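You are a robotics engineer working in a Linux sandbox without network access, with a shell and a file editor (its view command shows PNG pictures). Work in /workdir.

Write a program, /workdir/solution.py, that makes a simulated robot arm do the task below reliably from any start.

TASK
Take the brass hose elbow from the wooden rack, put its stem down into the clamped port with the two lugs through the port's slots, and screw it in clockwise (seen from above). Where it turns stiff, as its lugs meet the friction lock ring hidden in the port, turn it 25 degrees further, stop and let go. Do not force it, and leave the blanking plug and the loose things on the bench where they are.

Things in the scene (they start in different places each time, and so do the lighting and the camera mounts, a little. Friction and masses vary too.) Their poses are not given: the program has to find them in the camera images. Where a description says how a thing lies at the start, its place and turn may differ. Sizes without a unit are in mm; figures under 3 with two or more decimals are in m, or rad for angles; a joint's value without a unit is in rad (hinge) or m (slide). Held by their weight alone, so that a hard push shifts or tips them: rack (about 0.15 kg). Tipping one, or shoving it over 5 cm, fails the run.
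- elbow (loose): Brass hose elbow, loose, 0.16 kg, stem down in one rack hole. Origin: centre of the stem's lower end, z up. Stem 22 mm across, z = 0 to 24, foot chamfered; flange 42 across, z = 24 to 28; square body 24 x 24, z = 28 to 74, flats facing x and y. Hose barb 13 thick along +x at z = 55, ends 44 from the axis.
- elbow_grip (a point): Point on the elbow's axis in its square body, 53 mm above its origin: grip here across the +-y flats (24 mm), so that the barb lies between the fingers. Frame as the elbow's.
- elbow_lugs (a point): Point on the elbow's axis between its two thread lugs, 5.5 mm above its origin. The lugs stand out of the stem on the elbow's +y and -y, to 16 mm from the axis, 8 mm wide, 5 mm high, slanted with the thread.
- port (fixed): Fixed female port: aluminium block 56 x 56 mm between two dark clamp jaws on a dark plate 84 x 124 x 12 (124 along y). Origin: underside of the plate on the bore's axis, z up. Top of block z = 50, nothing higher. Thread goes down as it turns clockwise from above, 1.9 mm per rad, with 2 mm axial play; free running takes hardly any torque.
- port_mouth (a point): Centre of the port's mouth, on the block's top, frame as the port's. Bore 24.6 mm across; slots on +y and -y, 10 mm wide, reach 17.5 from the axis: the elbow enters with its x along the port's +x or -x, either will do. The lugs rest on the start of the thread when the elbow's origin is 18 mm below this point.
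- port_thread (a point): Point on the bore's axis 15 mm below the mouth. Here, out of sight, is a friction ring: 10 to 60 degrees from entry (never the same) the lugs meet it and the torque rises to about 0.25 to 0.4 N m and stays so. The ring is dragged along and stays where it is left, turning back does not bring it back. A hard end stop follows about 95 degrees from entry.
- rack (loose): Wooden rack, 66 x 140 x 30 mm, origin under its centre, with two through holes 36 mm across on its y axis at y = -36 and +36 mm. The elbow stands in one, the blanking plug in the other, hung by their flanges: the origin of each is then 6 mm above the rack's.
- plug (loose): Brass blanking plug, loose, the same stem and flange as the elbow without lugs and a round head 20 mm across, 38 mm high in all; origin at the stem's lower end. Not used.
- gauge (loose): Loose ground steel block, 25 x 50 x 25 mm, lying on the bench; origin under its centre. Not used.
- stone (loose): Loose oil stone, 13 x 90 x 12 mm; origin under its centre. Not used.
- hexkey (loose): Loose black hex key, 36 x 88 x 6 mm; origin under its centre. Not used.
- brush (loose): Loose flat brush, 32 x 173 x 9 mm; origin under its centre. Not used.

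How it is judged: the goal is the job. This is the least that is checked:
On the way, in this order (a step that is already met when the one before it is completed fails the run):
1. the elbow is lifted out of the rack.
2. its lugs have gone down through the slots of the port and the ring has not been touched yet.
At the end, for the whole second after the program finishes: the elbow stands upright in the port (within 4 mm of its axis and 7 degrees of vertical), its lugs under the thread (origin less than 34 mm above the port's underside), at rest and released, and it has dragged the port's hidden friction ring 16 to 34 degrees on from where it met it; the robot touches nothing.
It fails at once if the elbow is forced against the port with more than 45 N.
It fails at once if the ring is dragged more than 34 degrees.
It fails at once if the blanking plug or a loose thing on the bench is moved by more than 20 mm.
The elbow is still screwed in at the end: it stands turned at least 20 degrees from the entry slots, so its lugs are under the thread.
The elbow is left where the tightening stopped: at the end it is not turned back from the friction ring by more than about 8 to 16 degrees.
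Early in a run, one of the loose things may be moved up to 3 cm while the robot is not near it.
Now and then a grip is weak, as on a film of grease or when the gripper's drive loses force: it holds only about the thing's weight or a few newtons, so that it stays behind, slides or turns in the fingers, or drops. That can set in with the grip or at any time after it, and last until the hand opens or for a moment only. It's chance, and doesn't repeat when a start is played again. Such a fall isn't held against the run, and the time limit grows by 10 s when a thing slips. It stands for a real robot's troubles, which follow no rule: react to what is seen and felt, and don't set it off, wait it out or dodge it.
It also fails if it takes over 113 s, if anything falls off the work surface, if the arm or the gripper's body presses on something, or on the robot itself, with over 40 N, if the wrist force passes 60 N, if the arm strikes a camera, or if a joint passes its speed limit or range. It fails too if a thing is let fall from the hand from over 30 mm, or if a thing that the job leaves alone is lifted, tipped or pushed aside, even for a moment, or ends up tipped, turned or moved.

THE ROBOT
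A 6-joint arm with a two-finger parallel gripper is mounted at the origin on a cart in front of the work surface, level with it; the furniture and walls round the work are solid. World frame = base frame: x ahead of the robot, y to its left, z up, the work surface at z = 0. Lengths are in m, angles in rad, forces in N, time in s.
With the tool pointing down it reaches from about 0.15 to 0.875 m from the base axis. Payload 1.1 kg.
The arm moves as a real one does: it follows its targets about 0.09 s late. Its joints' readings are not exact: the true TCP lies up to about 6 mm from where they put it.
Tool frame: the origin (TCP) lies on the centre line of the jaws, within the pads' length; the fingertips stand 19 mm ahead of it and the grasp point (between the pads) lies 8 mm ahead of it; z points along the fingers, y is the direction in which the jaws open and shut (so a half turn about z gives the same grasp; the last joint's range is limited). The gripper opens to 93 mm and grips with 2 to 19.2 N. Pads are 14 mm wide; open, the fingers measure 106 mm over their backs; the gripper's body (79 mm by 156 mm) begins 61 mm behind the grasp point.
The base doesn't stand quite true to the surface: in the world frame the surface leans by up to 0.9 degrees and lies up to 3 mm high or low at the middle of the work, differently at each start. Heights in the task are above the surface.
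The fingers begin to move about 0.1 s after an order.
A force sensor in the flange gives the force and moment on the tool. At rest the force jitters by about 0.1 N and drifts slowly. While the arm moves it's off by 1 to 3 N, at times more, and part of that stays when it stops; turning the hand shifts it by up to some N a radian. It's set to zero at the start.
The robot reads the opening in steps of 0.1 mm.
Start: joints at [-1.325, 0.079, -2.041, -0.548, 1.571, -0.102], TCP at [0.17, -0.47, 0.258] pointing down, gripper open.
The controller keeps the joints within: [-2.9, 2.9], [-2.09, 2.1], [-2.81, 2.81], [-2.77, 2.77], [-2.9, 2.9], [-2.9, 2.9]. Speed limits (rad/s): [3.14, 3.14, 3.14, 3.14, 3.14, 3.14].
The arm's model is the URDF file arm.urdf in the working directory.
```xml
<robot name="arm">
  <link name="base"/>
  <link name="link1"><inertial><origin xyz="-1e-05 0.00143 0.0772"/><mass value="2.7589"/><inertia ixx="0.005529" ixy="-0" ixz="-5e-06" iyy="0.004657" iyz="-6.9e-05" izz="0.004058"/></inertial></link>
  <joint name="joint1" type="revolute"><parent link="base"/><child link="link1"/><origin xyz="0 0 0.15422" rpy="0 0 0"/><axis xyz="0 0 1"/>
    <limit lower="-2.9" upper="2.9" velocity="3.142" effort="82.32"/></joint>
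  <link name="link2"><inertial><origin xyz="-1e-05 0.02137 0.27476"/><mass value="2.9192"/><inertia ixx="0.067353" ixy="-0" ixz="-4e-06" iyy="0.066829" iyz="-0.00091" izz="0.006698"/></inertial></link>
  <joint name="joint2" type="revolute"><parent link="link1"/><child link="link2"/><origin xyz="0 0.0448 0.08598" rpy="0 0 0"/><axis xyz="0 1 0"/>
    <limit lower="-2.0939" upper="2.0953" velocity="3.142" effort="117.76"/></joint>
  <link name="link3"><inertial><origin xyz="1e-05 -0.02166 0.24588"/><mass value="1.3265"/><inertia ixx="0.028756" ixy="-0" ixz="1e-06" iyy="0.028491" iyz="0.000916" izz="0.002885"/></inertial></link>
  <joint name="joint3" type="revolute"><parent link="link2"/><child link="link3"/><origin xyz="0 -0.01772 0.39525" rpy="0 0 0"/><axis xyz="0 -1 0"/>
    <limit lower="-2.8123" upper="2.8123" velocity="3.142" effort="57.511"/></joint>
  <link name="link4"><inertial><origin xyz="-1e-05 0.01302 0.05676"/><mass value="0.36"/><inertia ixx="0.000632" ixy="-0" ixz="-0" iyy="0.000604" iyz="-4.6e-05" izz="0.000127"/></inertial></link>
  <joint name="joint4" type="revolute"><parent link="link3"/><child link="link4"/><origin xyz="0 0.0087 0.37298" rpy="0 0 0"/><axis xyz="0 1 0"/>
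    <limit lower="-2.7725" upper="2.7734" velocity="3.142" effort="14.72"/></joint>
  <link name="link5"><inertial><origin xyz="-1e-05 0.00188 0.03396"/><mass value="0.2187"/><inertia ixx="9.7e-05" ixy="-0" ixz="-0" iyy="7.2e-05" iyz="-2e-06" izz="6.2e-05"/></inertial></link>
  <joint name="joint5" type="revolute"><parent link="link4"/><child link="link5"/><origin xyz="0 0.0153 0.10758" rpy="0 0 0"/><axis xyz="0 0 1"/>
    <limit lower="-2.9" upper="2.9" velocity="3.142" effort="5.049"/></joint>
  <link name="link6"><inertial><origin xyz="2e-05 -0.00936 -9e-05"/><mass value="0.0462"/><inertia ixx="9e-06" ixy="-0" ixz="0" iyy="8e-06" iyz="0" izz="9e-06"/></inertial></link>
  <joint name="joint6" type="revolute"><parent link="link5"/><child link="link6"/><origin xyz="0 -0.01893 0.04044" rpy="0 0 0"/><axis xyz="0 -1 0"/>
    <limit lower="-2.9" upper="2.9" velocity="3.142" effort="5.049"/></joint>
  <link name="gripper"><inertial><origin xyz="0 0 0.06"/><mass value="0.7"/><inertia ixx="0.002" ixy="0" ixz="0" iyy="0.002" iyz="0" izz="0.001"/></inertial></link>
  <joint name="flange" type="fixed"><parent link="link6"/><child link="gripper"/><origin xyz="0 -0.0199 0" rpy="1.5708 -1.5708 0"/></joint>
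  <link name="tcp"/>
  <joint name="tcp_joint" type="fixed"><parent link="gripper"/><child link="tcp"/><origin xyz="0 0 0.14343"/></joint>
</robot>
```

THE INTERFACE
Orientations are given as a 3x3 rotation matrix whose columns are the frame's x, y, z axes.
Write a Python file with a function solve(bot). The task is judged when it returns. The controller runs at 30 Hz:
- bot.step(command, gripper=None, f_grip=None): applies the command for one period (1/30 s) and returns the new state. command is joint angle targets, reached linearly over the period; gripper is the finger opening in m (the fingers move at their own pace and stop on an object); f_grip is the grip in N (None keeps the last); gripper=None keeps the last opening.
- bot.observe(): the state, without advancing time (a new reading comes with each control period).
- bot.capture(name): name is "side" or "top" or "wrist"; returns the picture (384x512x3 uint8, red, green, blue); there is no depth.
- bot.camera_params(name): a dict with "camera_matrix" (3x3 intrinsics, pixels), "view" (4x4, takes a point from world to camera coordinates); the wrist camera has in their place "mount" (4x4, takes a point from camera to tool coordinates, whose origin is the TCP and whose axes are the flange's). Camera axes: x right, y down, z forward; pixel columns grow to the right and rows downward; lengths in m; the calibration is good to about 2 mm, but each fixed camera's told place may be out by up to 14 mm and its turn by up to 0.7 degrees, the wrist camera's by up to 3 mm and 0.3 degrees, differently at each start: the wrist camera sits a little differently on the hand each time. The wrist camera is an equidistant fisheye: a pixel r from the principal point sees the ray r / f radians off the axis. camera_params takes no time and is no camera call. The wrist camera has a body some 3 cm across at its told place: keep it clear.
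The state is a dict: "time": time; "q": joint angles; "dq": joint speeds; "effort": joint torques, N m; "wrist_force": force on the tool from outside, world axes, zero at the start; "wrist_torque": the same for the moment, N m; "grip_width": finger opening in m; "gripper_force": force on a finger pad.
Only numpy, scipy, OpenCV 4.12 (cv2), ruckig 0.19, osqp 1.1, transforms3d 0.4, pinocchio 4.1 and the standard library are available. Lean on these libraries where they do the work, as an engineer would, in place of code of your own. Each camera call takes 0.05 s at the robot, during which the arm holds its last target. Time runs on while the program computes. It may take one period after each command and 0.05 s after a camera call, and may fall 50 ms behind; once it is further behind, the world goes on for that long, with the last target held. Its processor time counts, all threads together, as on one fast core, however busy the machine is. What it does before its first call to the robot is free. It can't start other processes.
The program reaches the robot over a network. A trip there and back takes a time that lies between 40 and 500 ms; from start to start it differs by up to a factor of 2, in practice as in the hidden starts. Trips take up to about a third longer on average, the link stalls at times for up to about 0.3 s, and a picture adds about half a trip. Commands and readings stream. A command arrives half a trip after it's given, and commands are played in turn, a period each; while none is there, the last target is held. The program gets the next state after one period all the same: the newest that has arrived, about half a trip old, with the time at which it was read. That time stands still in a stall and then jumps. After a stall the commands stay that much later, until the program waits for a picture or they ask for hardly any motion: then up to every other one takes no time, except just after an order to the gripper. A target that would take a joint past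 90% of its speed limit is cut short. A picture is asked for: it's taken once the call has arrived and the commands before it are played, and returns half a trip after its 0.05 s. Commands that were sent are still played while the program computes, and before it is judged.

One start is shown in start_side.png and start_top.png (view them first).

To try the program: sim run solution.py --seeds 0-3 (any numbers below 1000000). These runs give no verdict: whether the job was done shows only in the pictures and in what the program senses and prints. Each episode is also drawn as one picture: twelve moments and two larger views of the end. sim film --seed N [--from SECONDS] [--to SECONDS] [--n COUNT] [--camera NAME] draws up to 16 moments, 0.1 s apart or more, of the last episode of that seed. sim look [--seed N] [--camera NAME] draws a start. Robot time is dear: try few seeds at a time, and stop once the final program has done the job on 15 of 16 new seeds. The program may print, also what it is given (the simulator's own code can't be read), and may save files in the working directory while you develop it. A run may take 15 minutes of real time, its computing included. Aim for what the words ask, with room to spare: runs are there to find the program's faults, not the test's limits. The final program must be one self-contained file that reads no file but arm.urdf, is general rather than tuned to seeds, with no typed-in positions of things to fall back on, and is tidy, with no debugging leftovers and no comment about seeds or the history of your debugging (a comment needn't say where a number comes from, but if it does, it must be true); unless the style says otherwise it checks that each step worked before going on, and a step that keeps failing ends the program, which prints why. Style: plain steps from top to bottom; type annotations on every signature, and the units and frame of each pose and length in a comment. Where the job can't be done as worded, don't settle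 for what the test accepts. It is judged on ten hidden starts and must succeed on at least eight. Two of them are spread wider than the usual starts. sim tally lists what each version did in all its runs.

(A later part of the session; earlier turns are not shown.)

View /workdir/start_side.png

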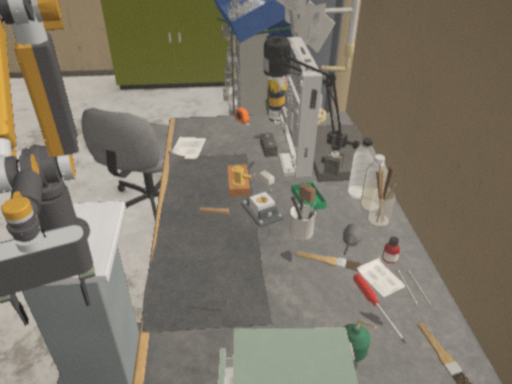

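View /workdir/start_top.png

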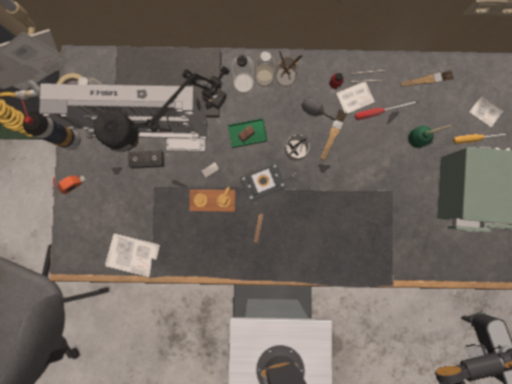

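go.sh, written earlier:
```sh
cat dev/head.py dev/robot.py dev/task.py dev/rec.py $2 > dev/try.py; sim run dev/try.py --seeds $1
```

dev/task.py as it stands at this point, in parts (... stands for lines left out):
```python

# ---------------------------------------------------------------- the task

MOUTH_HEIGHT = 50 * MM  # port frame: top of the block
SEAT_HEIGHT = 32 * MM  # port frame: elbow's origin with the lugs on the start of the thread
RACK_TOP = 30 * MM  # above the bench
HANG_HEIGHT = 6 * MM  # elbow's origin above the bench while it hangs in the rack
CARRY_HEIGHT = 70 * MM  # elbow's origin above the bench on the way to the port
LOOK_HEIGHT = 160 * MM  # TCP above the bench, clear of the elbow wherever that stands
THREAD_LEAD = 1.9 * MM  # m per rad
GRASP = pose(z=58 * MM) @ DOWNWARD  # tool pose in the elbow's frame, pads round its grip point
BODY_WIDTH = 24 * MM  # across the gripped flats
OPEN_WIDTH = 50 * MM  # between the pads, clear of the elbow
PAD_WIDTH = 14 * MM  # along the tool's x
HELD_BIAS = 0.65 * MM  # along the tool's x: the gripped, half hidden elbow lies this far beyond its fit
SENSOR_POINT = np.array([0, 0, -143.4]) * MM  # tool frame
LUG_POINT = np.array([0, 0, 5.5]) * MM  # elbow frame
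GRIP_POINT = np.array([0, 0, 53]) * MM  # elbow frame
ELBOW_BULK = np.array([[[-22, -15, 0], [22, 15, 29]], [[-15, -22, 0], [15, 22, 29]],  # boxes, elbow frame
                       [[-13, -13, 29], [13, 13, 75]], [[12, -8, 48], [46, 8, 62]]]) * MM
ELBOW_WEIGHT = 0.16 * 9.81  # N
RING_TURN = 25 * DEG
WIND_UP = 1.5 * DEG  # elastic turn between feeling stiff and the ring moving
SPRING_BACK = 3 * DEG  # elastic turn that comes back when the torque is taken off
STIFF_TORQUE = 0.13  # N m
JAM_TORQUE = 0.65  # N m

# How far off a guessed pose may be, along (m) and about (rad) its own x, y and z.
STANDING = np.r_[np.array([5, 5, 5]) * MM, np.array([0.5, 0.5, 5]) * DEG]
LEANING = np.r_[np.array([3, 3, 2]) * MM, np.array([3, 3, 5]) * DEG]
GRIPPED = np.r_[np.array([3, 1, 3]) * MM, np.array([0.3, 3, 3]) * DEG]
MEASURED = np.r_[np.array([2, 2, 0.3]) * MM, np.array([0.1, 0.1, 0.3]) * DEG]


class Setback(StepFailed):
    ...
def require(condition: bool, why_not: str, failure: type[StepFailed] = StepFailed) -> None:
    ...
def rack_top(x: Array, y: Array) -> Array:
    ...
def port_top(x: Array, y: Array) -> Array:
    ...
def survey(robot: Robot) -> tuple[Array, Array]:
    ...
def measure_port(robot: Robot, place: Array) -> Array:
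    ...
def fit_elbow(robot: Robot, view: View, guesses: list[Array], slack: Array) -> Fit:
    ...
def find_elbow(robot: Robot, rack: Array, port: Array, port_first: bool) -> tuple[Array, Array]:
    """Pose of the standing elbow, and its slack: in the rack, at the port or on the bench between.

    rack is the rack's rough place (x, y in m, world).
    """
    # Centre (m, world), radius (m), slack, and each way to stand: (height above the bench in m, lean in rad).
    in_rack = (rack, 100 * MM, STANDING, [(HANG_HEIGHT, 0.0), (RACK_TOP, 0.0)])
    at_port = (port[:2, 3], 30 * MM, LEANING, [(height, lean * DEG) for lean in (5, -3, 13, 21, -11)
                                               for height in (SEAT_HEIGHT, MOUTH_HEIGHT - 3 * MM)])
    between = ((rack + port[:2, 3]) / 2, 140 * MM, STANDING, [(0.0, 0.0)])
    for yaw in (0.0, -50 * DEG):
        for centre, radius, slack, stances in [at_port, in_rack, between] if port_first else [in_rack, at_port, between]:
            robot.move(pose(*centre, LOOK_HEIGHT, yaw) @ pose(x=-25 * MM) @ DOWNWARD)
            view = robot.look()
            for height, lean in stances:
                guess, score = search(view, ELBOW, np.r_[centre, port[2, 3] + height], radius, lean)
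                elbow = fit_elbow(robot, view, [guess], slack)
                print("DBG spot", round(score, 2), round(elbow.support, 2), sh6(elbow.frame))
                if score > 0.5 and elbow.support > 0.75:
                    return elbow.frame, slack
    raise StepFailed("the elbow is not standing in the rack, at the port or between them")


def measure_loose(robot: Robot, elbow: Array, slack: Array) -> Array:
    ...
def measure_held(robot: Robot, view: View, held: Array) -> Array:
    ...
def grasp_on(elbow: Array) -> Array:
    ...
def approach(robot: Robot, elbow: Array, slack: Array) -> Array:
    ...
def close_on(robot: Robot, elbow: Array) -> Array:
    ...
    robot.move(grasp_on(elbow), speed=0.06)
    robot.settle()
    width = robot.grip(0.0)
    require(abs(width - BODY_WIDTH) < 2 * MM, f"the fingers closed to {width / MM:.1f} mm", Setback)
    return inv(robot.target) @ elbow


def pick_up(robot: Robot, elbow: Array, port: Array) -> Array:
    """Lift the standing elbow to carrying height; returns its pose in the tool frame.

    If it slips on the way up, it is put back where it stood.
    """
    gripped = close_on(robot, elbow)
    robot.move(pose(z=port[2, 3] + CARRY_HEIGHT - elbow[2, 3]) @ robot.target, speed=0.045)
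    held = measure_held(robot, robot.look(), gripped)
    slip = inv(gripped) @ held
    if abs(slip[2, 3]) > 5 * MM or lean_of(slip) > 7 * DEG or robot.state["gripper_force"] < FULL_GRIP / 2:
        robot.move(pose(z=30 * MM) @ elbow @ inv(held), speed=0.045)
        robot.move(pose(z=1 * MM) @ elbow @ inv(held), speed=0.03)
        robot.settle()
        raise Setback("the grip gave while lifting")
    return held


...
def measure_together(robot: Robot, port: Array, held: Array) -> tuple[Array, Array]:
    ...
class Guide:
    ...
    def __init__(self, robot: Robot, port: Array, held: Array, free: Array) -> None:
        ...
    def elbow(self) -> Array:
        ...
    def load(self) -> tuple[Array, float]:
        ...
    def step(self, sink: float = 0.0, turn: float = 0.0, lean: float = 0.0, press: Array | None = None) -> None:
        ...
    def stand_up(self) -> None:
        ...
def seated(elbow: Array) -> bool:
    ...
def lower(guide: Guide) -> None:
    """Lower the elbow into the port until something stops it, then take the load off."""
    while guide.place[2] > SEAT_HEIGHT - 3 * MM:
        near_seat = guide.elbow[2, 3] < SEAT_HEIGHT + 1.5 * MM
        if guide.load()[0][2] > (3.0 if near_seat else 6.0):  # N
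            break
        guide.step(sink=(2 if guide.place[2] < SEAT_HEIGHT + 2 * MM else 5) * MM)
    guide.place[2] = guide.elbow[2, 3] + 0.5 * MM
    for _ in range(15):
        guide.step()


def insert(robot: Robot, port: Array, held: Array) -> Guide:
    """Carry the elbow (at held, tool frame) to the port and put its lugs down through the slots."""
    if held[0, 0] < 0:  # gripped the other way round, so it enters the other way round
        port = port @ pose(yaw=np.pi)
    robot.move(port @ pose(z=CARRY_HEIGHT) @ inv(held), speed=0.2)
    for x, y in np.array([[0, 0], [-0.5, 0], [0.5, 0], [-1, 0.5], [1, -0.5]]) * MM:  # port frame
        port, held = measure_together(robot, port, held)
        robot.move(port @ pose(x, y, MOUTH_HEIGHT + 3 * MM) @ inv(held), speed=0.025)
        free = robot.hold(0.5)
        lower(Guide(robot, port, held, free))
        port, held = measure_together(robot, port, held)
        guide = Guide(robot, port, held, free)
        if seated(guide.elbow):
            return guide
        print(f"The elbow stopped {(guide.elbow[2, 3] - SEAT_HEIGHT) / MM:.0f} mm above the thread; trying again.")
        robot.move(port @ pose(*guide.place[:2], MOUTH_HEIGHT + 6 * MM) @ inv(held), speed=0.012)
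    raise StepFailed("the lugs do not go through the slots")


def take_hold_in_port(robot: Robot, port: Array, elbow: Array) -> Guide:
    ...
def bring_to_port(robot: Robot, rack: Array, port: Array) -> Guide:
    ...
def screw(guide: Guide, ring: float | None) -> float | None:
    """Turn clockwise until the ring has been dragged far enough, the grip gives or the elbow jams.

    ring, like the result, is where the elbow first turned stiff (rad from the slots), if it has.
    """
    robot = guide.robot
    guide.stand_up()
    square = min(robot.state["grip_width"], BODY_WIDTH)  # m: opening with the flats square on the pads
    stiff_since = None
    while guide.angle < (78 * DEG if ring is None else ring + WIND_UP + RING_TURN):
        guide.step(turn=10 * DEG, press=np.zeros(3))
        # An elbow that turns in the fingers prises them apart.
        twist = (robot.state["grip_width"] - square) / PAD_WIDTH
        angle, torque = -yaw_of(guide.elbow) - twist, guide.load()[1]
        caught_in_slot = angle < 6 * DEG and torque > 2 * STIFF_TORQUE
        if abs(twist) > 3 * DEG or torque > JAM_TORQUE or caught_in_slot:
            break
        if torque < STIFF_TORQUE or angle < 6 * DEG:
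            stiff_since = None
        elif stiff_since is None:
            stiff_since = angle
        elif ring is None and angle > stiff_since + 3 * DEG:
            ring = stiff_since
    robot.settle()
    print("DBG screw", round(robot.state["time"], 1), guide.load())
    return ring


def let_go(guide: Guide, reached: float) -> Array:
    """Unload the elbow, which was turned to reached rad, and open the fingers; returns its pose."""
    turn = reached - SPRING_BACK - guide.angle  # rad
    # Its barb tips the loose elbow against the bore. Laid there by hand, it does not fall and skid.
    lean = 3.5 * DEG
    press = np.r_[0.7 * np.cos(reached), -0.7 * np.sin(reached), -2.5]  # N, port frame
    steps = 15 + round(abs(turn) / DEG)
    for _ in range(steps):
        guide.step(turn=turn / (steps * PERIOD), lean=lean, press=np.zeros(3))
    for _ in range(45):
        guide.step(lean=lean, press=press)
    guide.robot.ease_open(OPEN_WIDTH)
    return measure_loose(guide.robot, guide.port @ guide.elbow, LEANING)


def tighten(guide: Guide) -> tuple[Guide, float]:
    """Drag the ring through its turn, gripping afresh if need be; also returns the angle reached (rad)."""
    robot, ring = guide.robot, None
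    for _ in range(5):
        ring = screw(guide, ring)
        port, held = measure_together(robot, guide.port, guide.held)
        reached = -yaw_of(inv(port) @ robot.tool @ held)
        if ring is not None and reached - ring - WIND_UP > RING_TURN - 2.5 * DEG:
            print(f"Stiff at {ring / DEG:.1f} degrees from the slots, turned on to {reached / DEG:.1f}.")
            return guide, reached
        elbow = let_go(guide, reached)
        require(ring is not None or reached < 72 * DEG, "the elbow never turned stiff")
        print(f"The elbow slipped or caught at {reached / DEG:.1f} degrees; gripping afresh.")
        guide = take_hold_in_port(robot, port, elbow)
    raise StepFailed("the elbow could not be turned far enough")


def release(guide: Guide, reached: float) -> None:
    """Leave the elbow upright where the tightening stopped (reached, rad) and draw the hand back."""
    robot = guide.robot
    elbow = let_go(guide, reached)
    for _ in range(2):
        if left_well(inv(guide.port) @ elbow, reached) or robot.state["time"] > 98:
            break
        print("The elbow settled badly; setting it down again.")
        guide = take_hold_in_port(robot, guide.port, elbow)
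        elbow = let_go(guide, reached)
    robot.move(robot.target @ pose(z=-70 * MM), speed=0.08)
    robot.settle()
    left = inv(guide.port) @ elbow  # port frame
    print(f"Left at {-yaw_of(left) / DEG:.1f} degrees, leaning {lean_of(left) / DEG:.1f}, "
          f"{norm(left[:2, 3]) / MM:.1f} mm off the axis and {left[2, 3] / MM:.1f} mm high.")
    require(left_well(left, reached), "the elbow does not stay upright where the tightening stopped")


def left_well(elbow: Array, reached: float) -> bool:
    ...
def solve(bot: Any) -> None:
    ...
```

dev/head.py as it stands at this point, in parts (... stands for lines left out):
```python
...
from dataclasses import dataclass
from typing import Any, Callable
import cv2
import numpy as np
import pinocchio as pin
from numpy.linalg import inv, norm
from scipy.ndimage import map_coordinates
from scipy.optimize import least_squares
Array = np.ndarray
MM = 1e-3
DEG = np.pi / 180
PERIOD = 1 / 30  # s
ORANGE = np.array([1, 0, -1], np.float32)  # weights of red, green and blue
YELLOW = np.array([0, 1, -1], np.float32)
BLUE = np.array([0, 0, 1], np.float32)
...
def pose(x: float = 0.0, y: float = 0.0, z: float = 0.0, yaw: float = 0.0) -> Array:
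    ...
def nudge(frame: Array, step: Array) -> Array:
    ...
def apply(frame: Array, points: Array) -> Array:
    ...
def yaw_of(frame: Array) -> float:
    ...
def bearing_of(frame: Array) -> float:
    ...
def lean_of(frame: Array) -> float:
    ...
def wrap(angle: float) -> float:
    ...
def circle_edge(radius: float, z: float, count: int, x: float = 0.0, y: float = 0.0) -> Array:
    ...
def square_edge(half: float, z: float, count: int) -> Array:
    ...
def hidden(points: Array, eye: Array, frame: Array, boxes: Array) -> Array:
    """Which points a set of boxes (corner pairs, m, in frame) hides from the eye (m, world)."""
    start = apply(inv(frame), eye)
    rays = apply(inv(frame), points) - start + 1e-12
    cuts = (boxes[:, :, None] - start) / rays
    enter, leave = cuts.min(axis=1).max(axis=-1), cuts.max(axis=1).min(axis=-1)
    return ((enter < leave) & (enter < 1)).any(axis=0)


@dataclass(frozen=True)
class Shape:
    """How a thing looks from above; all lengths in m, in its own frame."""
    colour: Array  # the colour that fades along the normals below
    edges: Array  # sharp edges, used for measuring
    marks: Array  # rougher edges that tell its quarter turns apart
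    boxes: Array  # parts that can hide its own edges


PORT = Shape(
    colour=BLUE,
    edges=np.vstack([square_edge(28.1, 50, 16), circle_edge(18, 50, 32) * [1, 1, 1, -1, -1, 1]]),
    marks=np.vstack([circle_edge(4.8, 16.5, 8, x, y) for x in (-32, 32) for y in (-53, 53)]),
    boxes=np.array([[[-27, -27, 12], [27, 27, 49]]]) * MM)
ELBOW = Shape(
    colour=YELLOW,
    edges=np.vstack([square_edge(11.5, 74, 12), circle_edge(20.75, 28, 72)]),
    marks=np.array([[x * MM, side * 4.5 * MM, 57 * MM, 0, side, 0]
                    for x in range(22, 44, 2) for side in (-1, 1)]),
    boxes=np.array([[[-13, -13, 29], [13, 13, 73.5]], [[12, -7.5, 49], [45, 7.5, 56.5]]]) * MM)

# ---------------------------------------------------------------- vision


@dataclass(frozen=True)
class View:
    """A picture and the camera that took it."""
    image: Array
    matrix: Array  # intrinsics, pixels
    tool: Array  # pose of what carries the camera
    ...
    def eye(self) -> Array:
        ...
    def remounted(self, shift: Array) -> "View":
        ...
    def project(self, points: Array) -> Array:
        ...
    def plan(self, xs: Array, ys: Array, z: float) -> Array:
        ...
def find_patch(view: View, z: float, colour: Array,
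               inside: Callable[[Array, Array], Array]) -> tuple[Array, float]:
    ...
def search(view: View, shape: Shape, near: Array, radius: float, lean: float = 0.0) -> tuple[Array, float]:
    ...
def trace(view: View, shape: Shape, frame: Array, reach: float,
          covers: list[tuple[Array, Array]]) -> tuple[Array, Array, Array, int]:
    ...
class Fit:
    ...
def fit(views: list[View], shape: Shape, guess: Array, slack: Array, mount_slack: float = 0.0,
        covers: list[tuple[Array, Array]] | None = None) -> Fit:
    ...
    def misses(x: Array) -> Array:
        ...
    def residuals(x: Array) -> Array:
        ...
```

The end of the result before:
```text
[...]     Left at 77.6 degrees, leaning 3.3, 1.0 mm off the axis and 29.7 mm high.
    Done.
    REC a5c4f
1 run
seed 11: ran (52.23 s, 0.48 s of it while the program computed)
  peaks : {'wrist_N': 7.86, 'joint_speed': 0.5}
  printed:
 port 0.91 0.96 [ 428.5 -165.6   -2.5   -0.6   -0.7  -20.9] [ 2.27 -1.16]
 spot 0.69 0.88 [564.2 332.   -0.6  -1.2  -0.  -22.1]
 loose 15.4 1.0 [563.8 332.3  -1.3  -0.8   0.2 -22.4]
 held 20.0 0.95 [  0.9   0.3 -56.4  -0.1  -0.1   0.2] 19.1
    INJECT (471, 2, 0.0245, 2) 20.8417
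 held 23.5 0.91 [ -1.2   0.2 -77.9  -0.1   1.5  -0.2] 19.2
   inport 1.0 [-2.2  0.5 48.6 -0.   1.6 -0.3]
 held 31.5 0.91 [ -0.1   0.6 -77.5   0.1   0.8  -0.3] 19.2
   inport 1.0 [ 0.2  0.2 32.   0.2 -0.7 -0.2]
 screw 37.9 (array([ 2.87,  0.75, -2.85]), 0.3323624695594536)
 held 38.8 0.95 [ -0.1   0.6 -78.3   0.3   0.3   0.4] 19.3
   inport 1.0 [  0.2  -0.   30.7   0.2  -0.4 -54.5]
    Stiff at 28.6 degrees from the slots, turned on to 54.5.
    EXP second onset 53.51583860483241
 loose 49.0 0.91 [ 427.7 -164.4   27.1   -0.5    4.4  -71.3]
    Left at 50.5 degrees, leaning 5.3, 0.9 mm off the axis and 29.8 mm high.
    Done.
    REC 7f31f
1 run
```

```bash
cd /workdir; python - <<'E'
s=open('dev/task.py').read()
def rep(a,b):
    global s
    assert s.count(a)>=1,a
    s=s.replace(a,b)
rep("CARRY_HEIGHT = 70","CARRY_HEIGHT = 72")
rep('''def pick_up(''','''def grip_is_sound(robot: Robot, held: Array) -> bool:
    """Whether the elbow (at held, tool frame) still lies square and firm where it was gripped."""
    slide = norm(apply(held, GRIP_POINT) - apply(inv(GRASP), GRIP_POINT))  # m
    return bool(slide < 6 * MM and lean_of(DOWNWARD @ held) < 7 * DEG
                and robot.state["grip_width"] < BODY_WIDTH + 0.6 * MM
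                and robot.state["gripper_force"] > FULL_GRIP / 2)


def put_back(robot: Robot, elbow: Array, held: Array) -> None:
    """Lower the elbow (at held, tool frame) to the pose it stood in, or until it touches down."""
    height = max((robot.target @ held)[2, 3] - elbow[2, 3], 0.0)  # m
    robot.move(pose(z=height) @ elbow @ inv(held), speed=0.03)
    free = robot.hold(0.3)
    while height > 0 and robot.wrench[2] - free[2] < 4.0:  # N
        height -= 15 * MM * PERIOD
        robot.send(pose(z=height) @ elbow @ inv(held))


def pick_up(''')
a=s.index("    slip = inv(gripped)");b=s.index('        raise Setback("the grip gave')
s=s[:a]+"    if not grip_is_sound(robot, held):\n        put_back(robot, elbow, held)\n"+s[b:]
rep('''        near_seat = guide.elbow[2, 3] < SEAT_HEIGHT + 1.5 * MM
        if guide.load()[0][2] > (3.0 if near_seat else 6.0):  # N
            break
        guide.step(sink=(2 if guide.place[2] < SEAT_HEIGHT + 2 * MM else 5) * MM)
''','''        rubbing = SEAT_HEIGHT + 1.5 * MM < guide.elbow[2, 3] < MOUTH_HEIGHT
        if guide.load()[0][2] > (5.0 if rubbing else 3.0):  # N
            break
        guide.step(sink=np.interp(guide.place[2], heights, speeds))
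''')
rep('''    while guide.place[2] > SEAT_HEIGHT - 3''','''    heights = [SEAT_HEIGHT + 1 * MM, SEAT_HEIGHT + 3 * MM, MOUTH_HEIGHT, MOUTH_HEIGHT + 3 * MM]  # port frame
    speeds = np.array([2, 5, 5, 9]) * MM  # m/s
    while guide.place[2] > SEAT_HEIGHT - 3''')
rep('''        robot.move(port @ pose(x, y, MOUTH_HEIGHT + 3 * MM) @ inv(held), speed=0.025)
        free = robot.hold(0.5)
''','''        height = max((inv(port) @ robot.target @ held)[2, 3], MOUTH_HEIGHT + 4 * MM)  # m, port frame
        robot.move(port @ pose(x, y, height) @ inv(held), speed=0.015)
        free = robot.settle()
''')
rep('''        print(f"The elbow stopped''','''        require(guide.elbow[2, 3] > MOUTH_HEIGHT - 5 * MM or grip_is_sound(robot, held),
                "the grip gave in the slots", Setback)
        print(f"The elbow stopped''')
rep('''        robot.move(port @ pose(*guide.place[:2], MOUTH_HEIGHT + 6 * MM) @ inv(held), speed=0.012)''','''        rise = max(MOUTH_HEIGHT - guide.place[2], 0.0) + 5 * MM  # m
        robot.move(pose(z=rise) @ robot.target, speed=0.012)''')
rep('''    robot, ring = guide.robot, None
''','''    robot, ring = guide.robot, None
    if not grip_is_sound(robot, guide.held):
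        print("The elbow has shifted in the fingers; gripping afresh.")
        guide = take_hold_in_port(robot, guide.port, let_go(guide, guide.angle))
''')
rep('''def let_go(guide: Guide, reached: float) -> Array:
    """Unload the elbow, which was turned to reached rad, and open the fingers; returns its pose."""
    turn = reached - SPRING_BACK - guide.angle  # rad''','''def let_go(guide: Guide, angle: float) -> Array:
    """Set the elbow down at angle rad from the slots and open the fingers; returns its pose."""
    turn = angle - guide.angle  # rad''')
rep("np.cos(reached), -0.7 * np.sin(reached)","np.cos(angle), -0.7 * np.sin(angle)")
rep("let_go(guide, reached)","let_go(guide, reached - SPRING_BACK)")
rep('''        caught_in_slot = angle < 6 * DEG and torque > 2 * STIFF_TORQUE
        if abs(twist) > 3 * DEG or torque > JAM_TORQUE or caught_in_slot:
            break
        if torque < STIFF_TORQUE or angle < 6 * DEG:''','''        in_slots = angle < 5 * DEG
        if abs(twist) > 3 * DEG or torque > (2 * STIFF_TORQUE if in_slots else JAM_TORQUE):
            break
        if torque < STIFF_TORQUE or in_slots:''')
open('dev/task.py','w').write(s)
E
f(){ grep -v -e drawn | sed 's/(forces smoothed.*limit)//; s/^ *DBG//'; }
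(cat dev/inj.py; echo "PLAN=[('measure_together',12,2,.0245,2)]") > dev/x.py; sh dev/go.sh 15 dev/x.py | f
(cat dev/inj.py; echo "PLAN=[('pick_up',100,2,.0245,1),('lower',30,2,.04,300)]") > dev/x.py; sh dev/go.sh 18 dev/x.py | f
echo "def grasp_on(e): return e@pose(yaw=np.pi)@GRASP" > dev/x.py;  sh dev/go.sh 2 dev/x.py | f
```

```text
seed 15: ran (52.7 s, 0.57 s of it while the program computed)
  peaks : {'wrist_N': 14.74, 'joint_speed': 0.49}
  printed:
 port 0.92 0.99 [461.2 -68.8  -2.7   0.9   0.2 -20.3] [-0.1   2.72]
 spot 0.78 1.0 [428.7 221.6   7.9  -0.1   0.8   6.3]
 loose 15.3 1.0 [428.1 221.4   7.7   0.3   1.1   6.3]
 held 19.8 1.0 [ -0.2  -0.1 -59.    0.    0.1  -0.1] 19.2
 held 22.1 1.0 [ -0.1  -0.1 -58.7  -0.    0.2  -0. ] 19.2
   inport 1.0 [-0.1  0.1 72.3 -0.   0.1 -0. ]
    INJECT (492, 2, 0.0245, 2) 22.2333
 held 26.9 0.97 [ -0.2  -0.2 -80.6  -0.2   0.   -0.3] 19.2
   inport 1.0 [-0.4 -0.2 32.9 -0.2 -0.1 -0.2]
    The elbow has shifted in the fingers; gripping afresh.
 loose 31.6 0.95 [459.4 -68.8  30.4   0.5  11.  -28. ]
 held 36.3 0.97 [ -0.5   0.5 -58.4   0.5   0.9   0.1] 19.1
   inport 1.0 [-1.2  0.5 32.9  0.5  0.9 -7.8]
 screw 44.0 (array([ 4.11,  1.56, -2.29]), 0.3486170293918937)
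 held 44.8 0.95 [  0.2   0.7 -58.3   0.6   0.4   0.6] 19.3
   inport 1.0 [ -0.4  -0.4  31.2   0.1  -0.6 -74.6]
    Stiff at 48.6 degrees from the slots, turned on to 74.6.
 loose 49.4 0.91 [460.4 -68.7  27.9  -0.6   6.7 -91.2]
    Left at 70.9 degrees, leaning 5.8, 1.0 mm off the axis and 30.5 mm high.
    Done.
    REC a5c4f
1 run
seed 18: ran (62.92 s, 1.57 s of it while the program computed)
  peaks : {'wrist_N': 8.18, 'joint_speed': 0.49}
  printed:
 port 0.9 1.0 [469.8  44.6   2.8   0.3  -0.5 -18.6] [ 1.79 -0.51]
 spot 0.75 1.0 [526.5 255.4  10.4   0.2  -0.1  34. ]
 loose 17.3 1.0 [526.4 254.7   9.5  -0.6   0.1  33.9]
    INJECT (437, 2, 0.0245, 1) 20.525
 held 22.3 1.0 [ -0.5  -0.3 -62.6  -0.2   0.2  -0. ] 19.2
 held 24.4 1.0 [ -0.5  -0.3 -62.5  -0.2   0.2  -0.1] 19.2
   inport 1.0 [ 0.1  0.5 72.2  0.  -0.   0.1]
    INJECT (551, 2, 0.04, 300) 25.9083
 held 34.7 0.66 [ -2.8  -1.6 -61.6  -3.3  10.5 -17.8] 0.0
   inport 1.0 [ -2.5  -1.3  31.5  -3.1  10.4 -17.7]
    The elbow has shifted in the fingers; gripping afresh.
 loose 40.5 0.94 [466.6  45.3  34.1   0.6   9.3 -36.9]
 held 45.9 1.0 [  0.2   0.3 -57.7   0.3   1.1  -0.1] 19.1
   inport 1.0 [ -1.4   0.1  32.4   0.4   1.1 -18.3]
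 screw 53.5 (array([ 5.34,  2.05, -4.47]), 0.3780253071556143)
 held 54.5 1.0 [  0.4   0.5 -57.6   0.5   1.1   0.2] 19.3
   inport 1.0 [ -0.   -0.2  31.1   0.1  -0.1 -82.7]
    Stiff at 56.2 degrees from the slots, turned on to 82.7.
 loose 59.4 0.95 [469.7  45.5  32.1   0.3   4.7 -97.3]
    Left at 78.7 degrees, leaning 4.6, 0.9 mm off the axis and 29.3 mm high.
    Done.
    REC 300f2
1 run
seed 2: ran (47.61 s, 0.52 s of it while the program computed)
  peaks : {'wrist_N': 7.27, 'joint_speed': 0.51}
  printed:
 port 0.85 1.0 [ 490.  -205.    -3.6    0.1   -0.3  -18.2] [ 1.9  -0.57]
 spot 0.84 1.0 [551.9 143.    4.3  -0.6  -0.1 -70.2]
 loose 16.0 0.97 [553.4 143.2   6.    0.7  -0.6 -70.2]
 held 20.3 0.97 [  0.2   0.1 -58.6   0.1   0.2 179.4] 19.2
 held 23.7 0.93 [  0.    0.  -58.7   0.2   0.3 179.5] 19.2
   inport 1.0 [ 0.1 -0.7 72.3  0.1  0.1 -0. ]
 held 33.2 0.9 [ -0.    0.1 -59.1   0.1   0.5 179.4] 19.2
   inport 1.0 [ 0.1  0.1 31.7 -0.1  0.2 -0. ]
 screw 39.4 (array([-2.62,  0.65,  2.49]), 0.3452452231315819)
 held 40.1 0.93 [  0.4   0.  -59.3   0.    1.1 179.9] 19.3
   inport 1.0 [  0.2   0.1  30.6  -0.    0.6 -53.2]
    Stiff at 26.9 degrees from the slots, turned on to 53.2.
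 loose 44.5 0.94 [ 489.5 -204.8   25.9    0.3    3.5  112.4]
    Left at 49.4 degrees, leaning 3.5, 0.4 mm off the axis and 30.2 mm high.
    Done.
    REC 5d027
1 run
```

```bash
cd /workdir; f(){ grep -v -e drawn | sed 's/(forces smoothed.*limit)//; s/^ *DBG//'; }
(cat dev/inj.py; cat <<'E'
PLAN=[('pick_up',100,2,.0245,2)]
_lower=lower;_n=[0]
def lower(g):
    _n[0]+=1
    if _n[0]==1:
        while g.place[2]>.058:g.step(sink=.01)
        raise Setback('test drop')
    _lower(g)
E
) > dev/x.py; sh dev/go.sh 18 dev/x.py | f
```

```text
seed 18: ran (78.29 s, 1.01 s of it while the program computed)
  peaks : {'wrist_N': 8.81, 'joint_speed': 0.49}
  printed:
 port 0.9 1.0 [469.8  44.6   2.8   0.3  -0.5 -18.6] [ 1.8  -0.51]
 spot 0.75 1.0 [526.7 255.3  10.5   0.1  -0.2  34.1]
 loose 17.2 1.0 [526.4 254.7   9.5  -0.6   0.1  34. ]
    INJECT (438, 2, 0.0245, 2) 20.4833
 held 22.2 1.0 [ -0.6  -0.1 -79.3  -0.1   0.6   0.2] 19.2
    Starting again: the grip gave while lifting.
 spot 0.77 1.0 [526.  254.9  10.1   0.2  -0.2  33.7]
 loose 31.8 1.0 [526.1 254.6   9.1  -0.6   0.   33.5]
 held 36.8 1.0 [ -0.3  -0.2 -57.7  -0.1   0.1   0.2] 19.2
 held 39.0 1.0 [ -0.2  -0.2 -57.8  -0.1  -0.    0.3] 19.2
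   inport 1.0 [ 0.3  0.5 72.2  0.  -0.2  0.1]
    Starting again: test drop.
 spot 0.76 0.99 [467.5  45.6  34.    0.7   9.1 -38.7]
 loose 46.7 0.99 [468.   45.6  33.7   1.1   9.8 -38.3]
 held 52.1 1.0 [ -0.1  -0.1 -58.5  -0.1   0.7   0.1] 6.9
   inport 1.0 [ -0.7   0.5  30.8  -0.    0.6 -19.7]
    The elbow has shifted in the fingers; gripping afresh.
 loose 56.8 0.97 [467.8  46.2  33.8   0.8   9.4 -44.3]
 held 61.8 1.0 [ -0.    0.1 -58.    0.2   0.5   0. ] 19.1
   inport 1.0 [ -0.9   0.6  32.    0.2   0.4 -25.7]
 screw 68.8 (array([ 3.22, -3.2 , -1.68]), 0.3201549949962543)
 held 69.8 1.0 [  0.9   0.2 -57.8   0.2  -0.4   1.1] 19.4
   inport 1.0 [ -0.4   0.1  30.8  -0.   -0.9 -82. ]
    Stiff at 56.4 degrees from the slots, turned on to 82.0.
 loose 74.8 0.95 [469.5  45.7  32.2   0.4   5.6 -96.4]
    Left at 77.8 degrees, leaning 5.5, 1.0 mm off the axis and 29.5 mm high.
    Done.
    REC 300f2
1 run
```

```bash
cd /workdir; cat dev/head.py > solution.py; echo >> solution.py; cat dev/robot.py dev/task.py | grep -v '"DBG' >> solution.py
python - <<'E'
s=open('solution.py').read()
def rep(a,b):
    global s
    assert s.count(a)==1,a
    s=s.replace(a,b)
rep('''    for yaw in (0.0, -50 * DEG):
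        for centre, radius, slack, stances in [at_port, in_rack, between] if port_first else [in_rack, at_port, between]:''','''    regions = [at_port, in_rack, between] if port_first else [in_rack, at_port, between]
    for yaw in (0.0, -50 * DEG):
        for centre, radius, slack, stances in regions:''')
rep('robot.state["time"] > 98','robot.state["time"] > LAST_REGRIP')
rep("JAM_TORQUE = 0.65  # N m\n","JAM_TORQUE = 0.65  # N m\nLAST_REGRIP = 95.0  # s: later than this there is no time to set the elbow down again\n")
rep("The elbow has shifted in the fingers; gripping afresh.","The grip is weak or has shifted; gripping afresh.")
rep("    tool: Array  # pose of what carries the camera","    tool: Array  # pose (world) of what carries the camera")
rep("MOUTH_HEIGHT + 3 * MM]  # port frame","MOUTH_HEIGHT + 3 * MM]  # m, port frame")
rep("[1, -0.5]]) * MM:  # port frame","[1, -0.5]]) * MM:  # m, port frame")
open('solution.py','w').write(s)
import ast
for n in ast.walk(ast.parse(s)):
    if isinstance(n,ast.FunctionDef):
        assert n.returns and all(a.annotation or a.arg=='self' for a in n.args.args),n.name
        if s.count(n.name)<2:print('unused',n.name)
E
wc -l solution.py; awk 'length>120' solution.py; grep -n -i -e dbg -e seed -e sh6 solution.py; sim run solution.py --seeds 100-107 | sed 's/(forces smoothed.*limit)//'
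```

```text
829 solution.py
seed 100: ran (61.9 s, 0.83 s of it while the program computed)
  peaks : {'wrist_N': 9.63, 'joint_speed': 0.52}
  printed:
    Starting again: the elbow has slid out of the fingers.
    Stiff at 53.8 degrees from the slots, turned on to 79.4.
    Left at 75.8 degrees, leaning 5.4, 0.9 mm off the axis and 29.9 mm high.
    Done.
seed 101: ran (47.28 s, 0.41 s of it while the program computed)
  peaks : {'wrist_N': 10.48, 'joint_speed': 0.49}
  printed:
    Stiff at 52.6 degrees from the slots, turned on to 78.7.
    Left at 74.6 degrees, leaning 5.2, 0.6 mm off the axis and 30.0 mm high.
    Done.
seed 102: ran (48.1 s, 1.39 s of it while the program computed)
  peaks : {'wrist_N': 9.08, 'joint_speed': 0.49}
  printed:
    Stiff at 47.7 degrees from the slots, turned on to 74.1.
    Left at 70.1 degrees, leaning 4.5, 1.4 mm off the axis and 29.1 mm high.
    Done.
seed 103: ran (45.58 s, 0.42 s of it while the program computed)
  peaks : {'wrist_N': 8.94, 'joint_speed': 0.63}
  printed:
    Stiff at 21.1 degrees from the slots, turned on to 47.2.
    Left at 42.9 degrees, leaning 5.3, 0.9 mm off the axis and 30.8 mm high.
    Done.
seed 104: ran (49.61 s, 0.45 s of it while the program computed)
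  peaks : {'wrist_N': 7.93, 'joint_speed': 0.5}
  printed:
    Stiff at 58.9 degrees from the slots, turned on to 85.5.
    Left at 81.9 degrees, leaning 4.9, 0.6 mm off the axis and 29.5 mm high.
    Done.
seed 105: ran (45.58 s, 0.41 s of it while the program computed)
  peaks : {'wrist_N': 8.19, 'joint_speed': 0.49}
  printed:
    Stiff at 28.3 degrees from the slots, turned on to 54.6.
    Left at 50.4 degrees, leaning 5.4, 0.6 mm off the axis and 31.2 mm high.
    Done.
seed 106: ran (48.16 s, 0.52 s of it while the program computed)
  peaks : {'wrist_N': 9.9, 'joint_speed': 0.53}
  printed:
    Stiff at 14.3 degrees from the slots, turned on to 40.3.
    Left at 36.9 degrees, leaning 4.6, 0.6 mm off the axis and 30.7 mm high.
    Done.
seed 107: ran (45.81 s, 0.42 s of it while the program computed)
  peaks : {'wrist_N': 8.19, 'joint_speed': 0.54}
  printed:
    Stiff at 46.6 degrees from the slots, turned on to 72.7.
    Left at 68.8 degrees, leaning 5.4, 0.6 mm off the axis and 30.1 mm high.
    Done.
seed 100 drawn, picture: /workdir/pics/film_36_100.png
seed 101 drawn, picture: /workdir/pics/film_36_101.png
seed 102 drawn, picture: /workdir/pics/film_36_102.png
seed 103 drawn, picture: /workdir/pics/film_36_103.png
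seed 104 drawn, picture: /workdir/pics/film_36_104.png
seed 105 drawn, picture: /workdir/pics/film_36_105.png
seed 106 drawn, picture: /workdir/pics/film_36_106.png
seed 107 drawn, picture: /workdir/pics/film_36_107.png
8 run
```

```bash
cd /workdir; f=$(sim film --seed 100 --from 17 --to 33 --n 16 --camera wrist | awk '{print $2}'); cp $f dev/m.png; sim run solution.py --seeds 108-115 | sed 's/(forces smoothed.*limit)//'
```

View /workdir/dev/m.png

```text
seed 108: ran (50.12 s, 0.47 s of it while the program computed)
  peaks : {'wrist_N': 11.99, 'joint_speed': 0.49}
  printed:
    Stiff at 29.1 degrees from the slots, turned on to 55.4.
    Left at 51.6 degrees, leaning 5.3, 1.1 mm off the axis and 29.9 mm high.
    Done.
seed 109: ran (52.75 s, 0.49 s of it while the program computed)
  peaks : {'wrist_N': 11.42, 'joint_speed': 0.49}
  printed:
    Stiff at 54.8 degrees from the slots, turned on to 81.0.
    Left at 76.6 degrees, leaning 5.6, 0.8 mm off the axis and 29.9 mm high.
    Done.
seed 110: ran (48.86 s, 0.79 s of it while the program computed)
  peaks : {'wrist_N': 9.7, 'joint_speed': 0.49}
  printed:
    Stiff at 29.8 degrees from the slots, turned on to 55.6.
    Left at 51.6 degrees, leaning 5.0, 0.8 mm off the axis and 30.1 mm high.
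    Done.
seed 111: ran (62.13 s, 0.79 s of it while the program computed)
  peaks : {'wrist_N': 10.11, 'joint_speed': 0.49}
  printed:
    Starting again: the elbow has slid out of the fingers.
    Stiff at 55.7 degrees from the slots, turned on to 82.2.
    Left at 78.9 degrees, leaning 4.4, 0.2 mm off the axis and 29.3 mm high.
    Done.
seed 112: ran (48.85 s, 1.5 s of it while the program computed)
  peaks : {'wrist_N': 11.39, 'joint_speed': 0.49}
  printed:
    Stiff at 20.0 degrees from the slots, turned on to 46.3.
    Left at 41.9 degrees, leaning 5.8, 0.6 mm off the axis and 31.2 mm high.
    Done.
seed 113: ran (45.27 s, 0.44 s of it while the program computed)
  peaks : {'wrist_N': 7.63, 'joint_speed': 0.49}
  printed:
    Stiff at 20.6 degrees from the slots, turned on to 46.3.
    Left at 41.8 degrees, leaning 5.2, 0.7 mm off the axis and 31.4 mm high.
    Done.
seed 114: ran (45.53 s, 0.42 s of it while the program computed)
  peaks : {'wrist_N': 7.81, 'joint_speed': 0.57}
  printed:
    Stiff at 21.4 degrees from the slots, turned on to 47.2.
    Left at 43.6 degrees, leaning 5.1, 0.7 mm off the axis and 30.9 mm high.
    Done.
seed 115: ran (51.18 s, 0.44 s of it while the program computed)
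  peaks : {'wrist_N': 10.71, 'joint_speed': 0.59}
  printed:
    Stiff at 54.4 degrees from the slots, turned on to 80.3.
    Left at 76.6 degrees, leaning 4.9, 1.2 mm off the axis and 29.9 mm high.
    Done.
seed 108 drawn, picture: /workdir/pics/film_44_108.png
seed 109 drawn, picture: /workdir/pics/film_44_109.png
seed 110 drawn, picture: /workdir/pics/film_44_110.png
seed 111 drawn, picture: /workdir/pics/film_44_111.png
seed 112 drawn, picture: /workdir/pics/film_44_112.png
seed 113 drawn, picture: /workdir/pics/film_44_113.png
seed 114 drawn, picture: /workdir/pics/film_44_114.png
seed 115 drawn, picture: /workdir/pics/film_44_115.png
8 run
```

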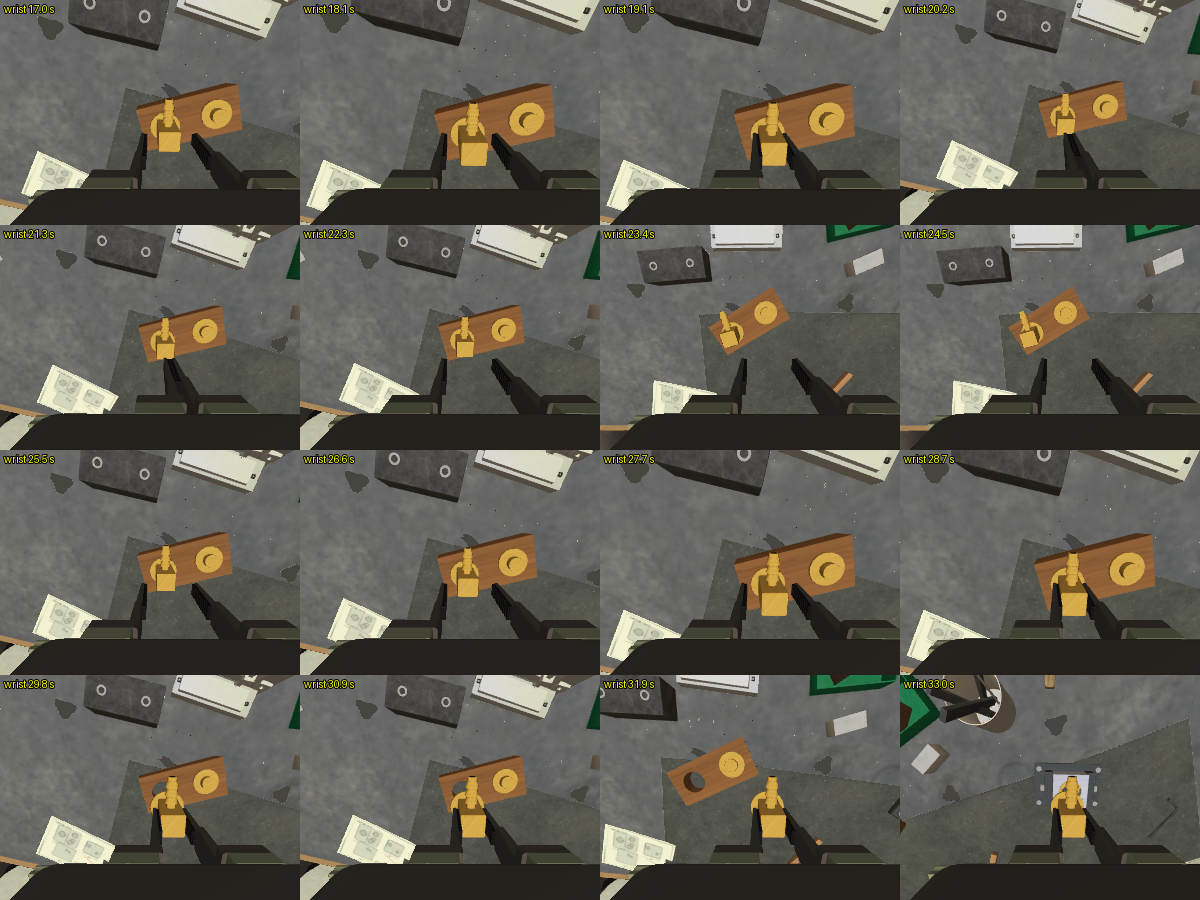

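```bash
cd /workdir; python -c "
import cv2,glob,numpy as np
ims=[cv2.resize(cv2.imread(glob.glob(f'pics/film_*_{s}.png')[0])[675:],(640,240),interpolation=cv2.INTER_AREA) for s in range(100,116)]+[np.zeros((240,640,3),np.uint8)]*2
cv2.imwrite('dev/m0.png',np.vstack([np.hstack(ims[i:i+3]) for i in range(0,18,3)]))"
f=$(sim film --seed 111 --from 19 --to 24.5 --n 12 --camera wrist | awk '{print $2}'); cp $f dev/m1.png; sim tally
```

View /workdir/dev/m0.png

View /workdir/dev/m1.png

```text
versions 1-3: 5 runs
version 4, dev/try.py: 4 runs, on seeds 3-6; peak wrist force 10 N, highest fall 0 mm, largest shift of a thing to be left alone 0 mm
version 5, dev/try.py: 2 runs, on seeds 5-6; peak wrist force 9 N, highest fall 0 mm, largest shift of a thing to be left alone 0 mm
version 6, dev/try.py: 2 runs, on seeds 5-6; peak wrist force 9 N, highest fall 0 mm, largest shift of a thing to be left alone 0 mm
version 7, dev/try.py: 8 runs, on seeds 10-17; peak wrist force 15 N, highest fall 0 mm, largest shift of a thing to be left alone 0 mm
version 8, dev/try.py: 1 runs, on seeds 16; peak wrist force 7 N, highest fall 33 mm, largest shift of a thing to be left alone 0 mm
version 9, dev/try.py: 1 runs, on seeds 15; peak wrist force 42 N, highest fall 17 mm, largest shift of a thing to be left alone 0 mm
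version 10, dev/try.py: 1 runs, on seeds 11; peak wrist force 8 N, highest fall 1 mm, largest shift of a thing to be left alone 0 mm
version 11, dev/try.py: 1 runs, on seeds 15; peak wrist force 15 N, highest fall 10 mm, largest shift of a thing to be left alone 0 mm
version 12, dev/try.py: 1 runs, on seeds 18; peak wrist force 8 N, highest fall 13 mm, largest shift of a thing to be left alone 0 mm
version 13, dev/try.py: 1 runs, on seeds 2; peak wrist force 7 N, highest fall 0 mm, largest shift of a thing to be left alone 0 mm
version 14, dev/try.py: 1 runs, on seeds 18; peak wrist force 9 N, highest fall 8 mm, largest shift of a thing to be left alone 0 mm
version 15, solution.py as it stands: 16 runs, on seeds 100-115; peak wrist force 12 N, highest fall 0 mm, largest shift of a thing to be left alone 0 mm
```

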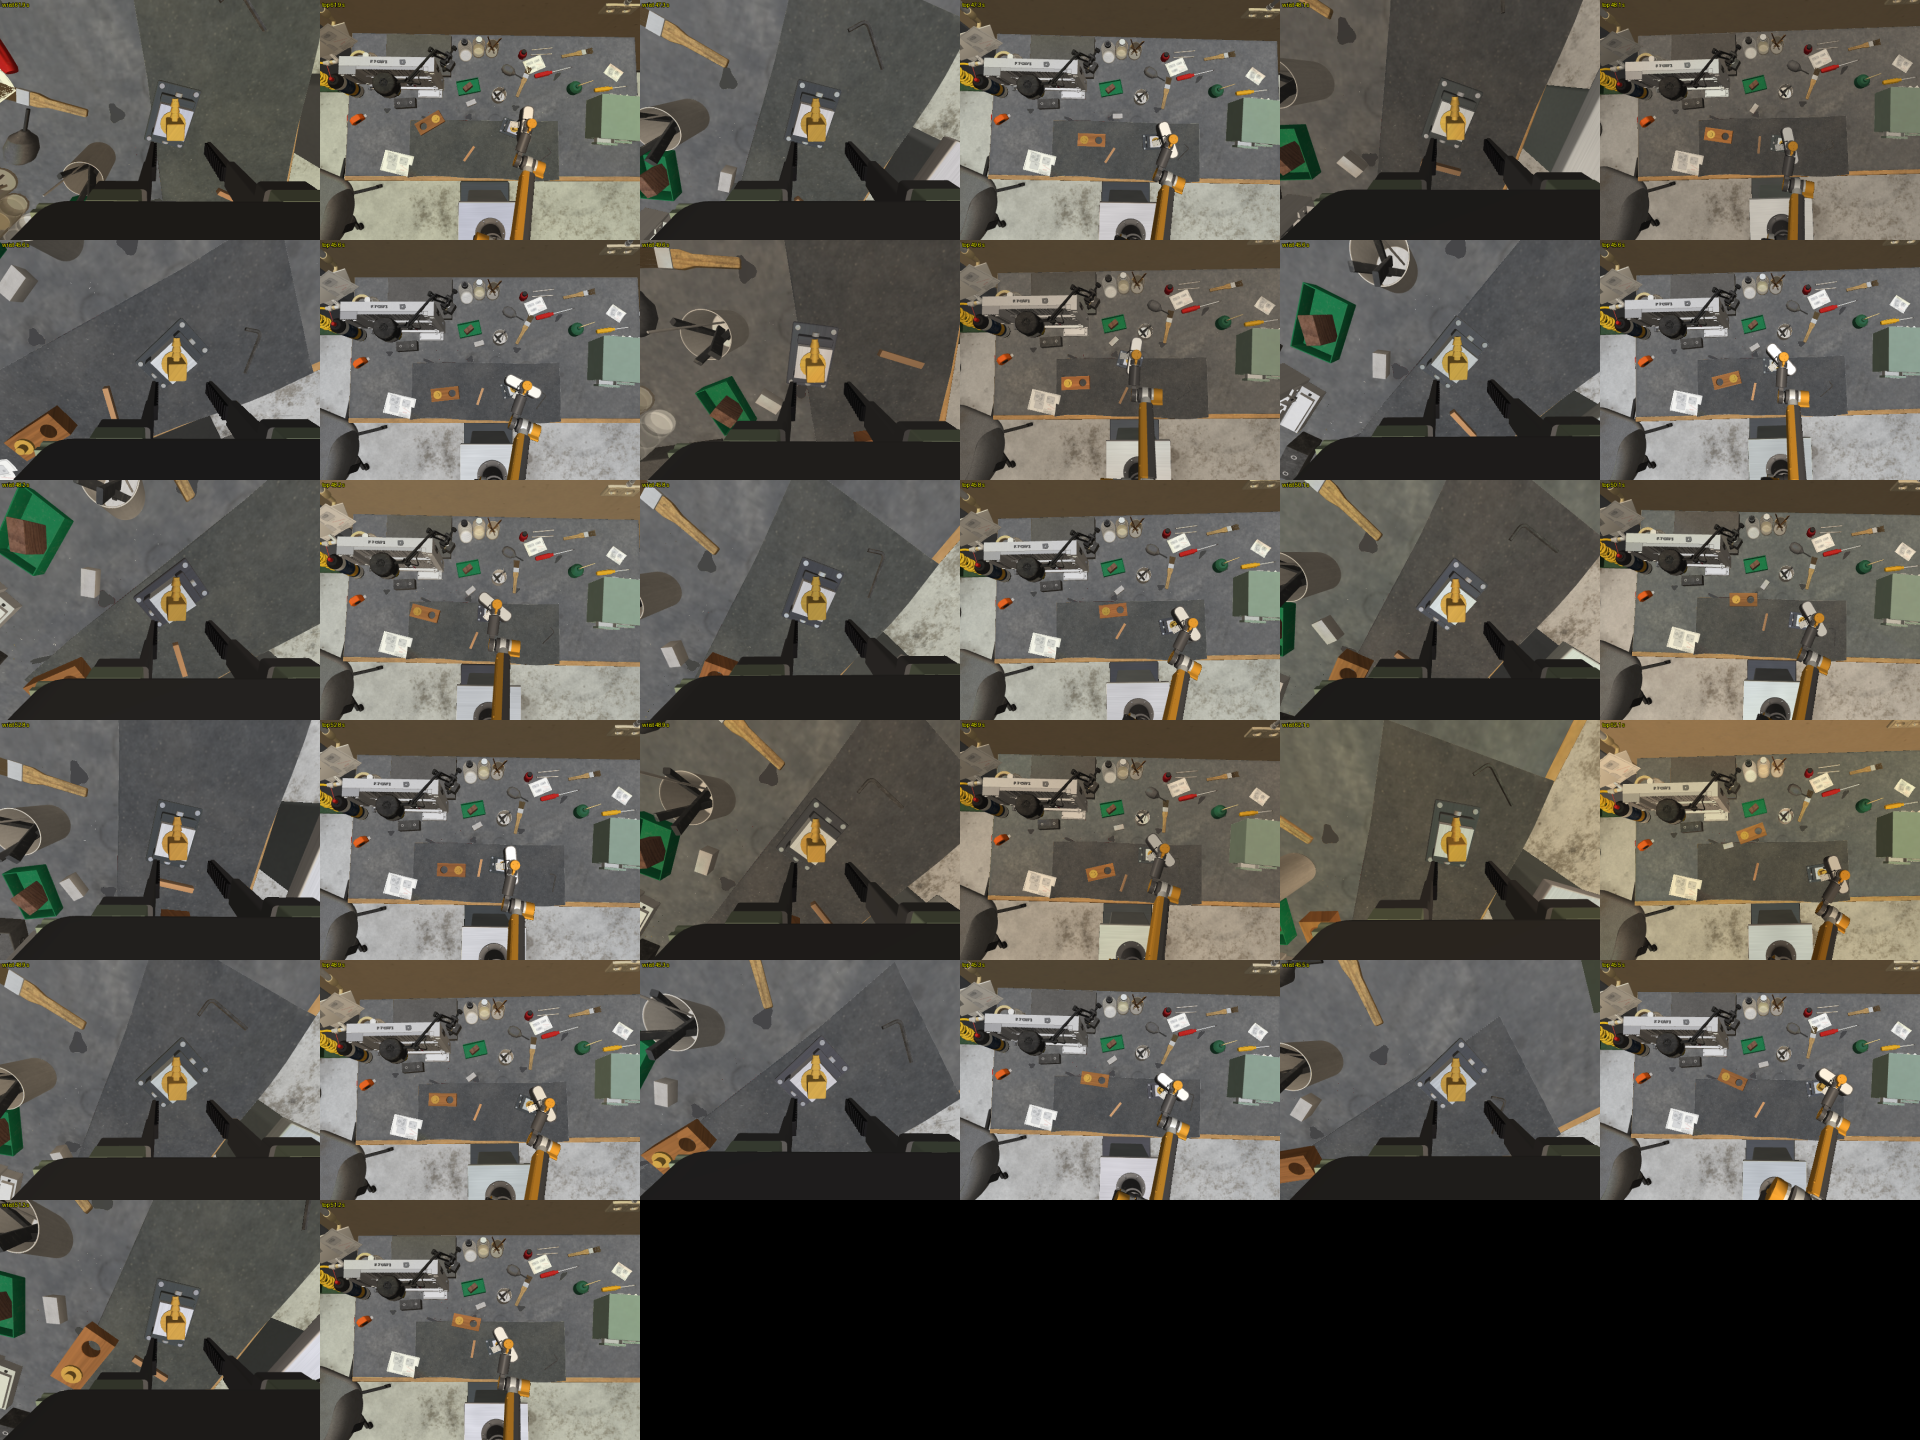

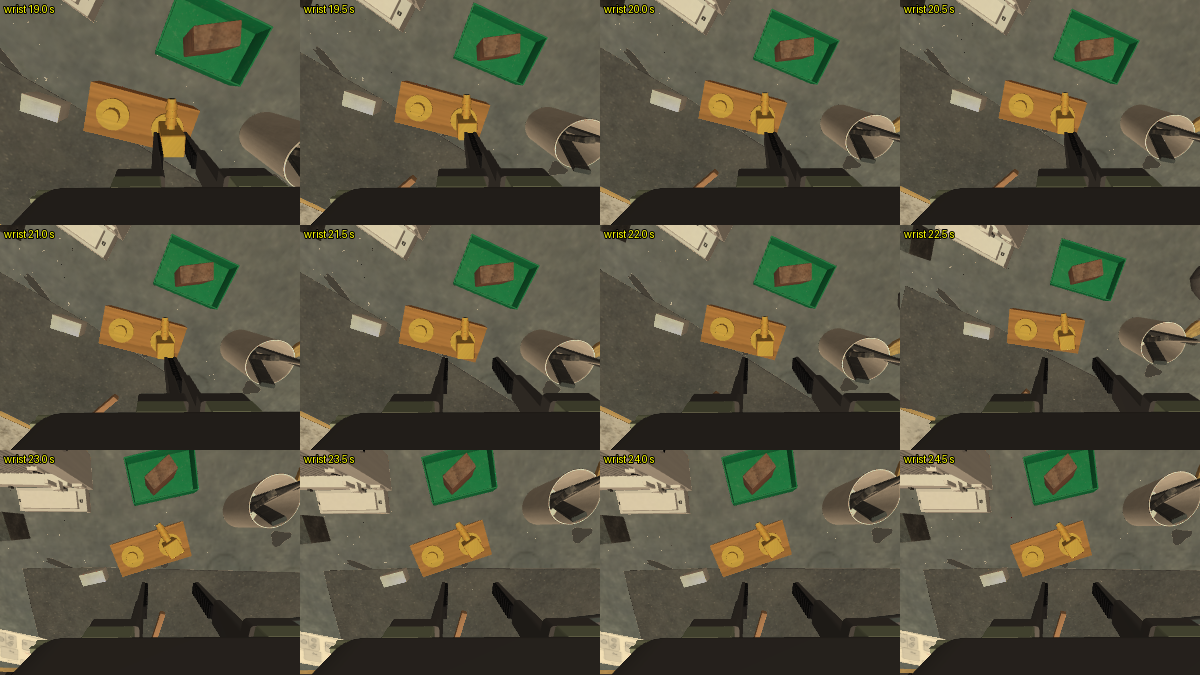

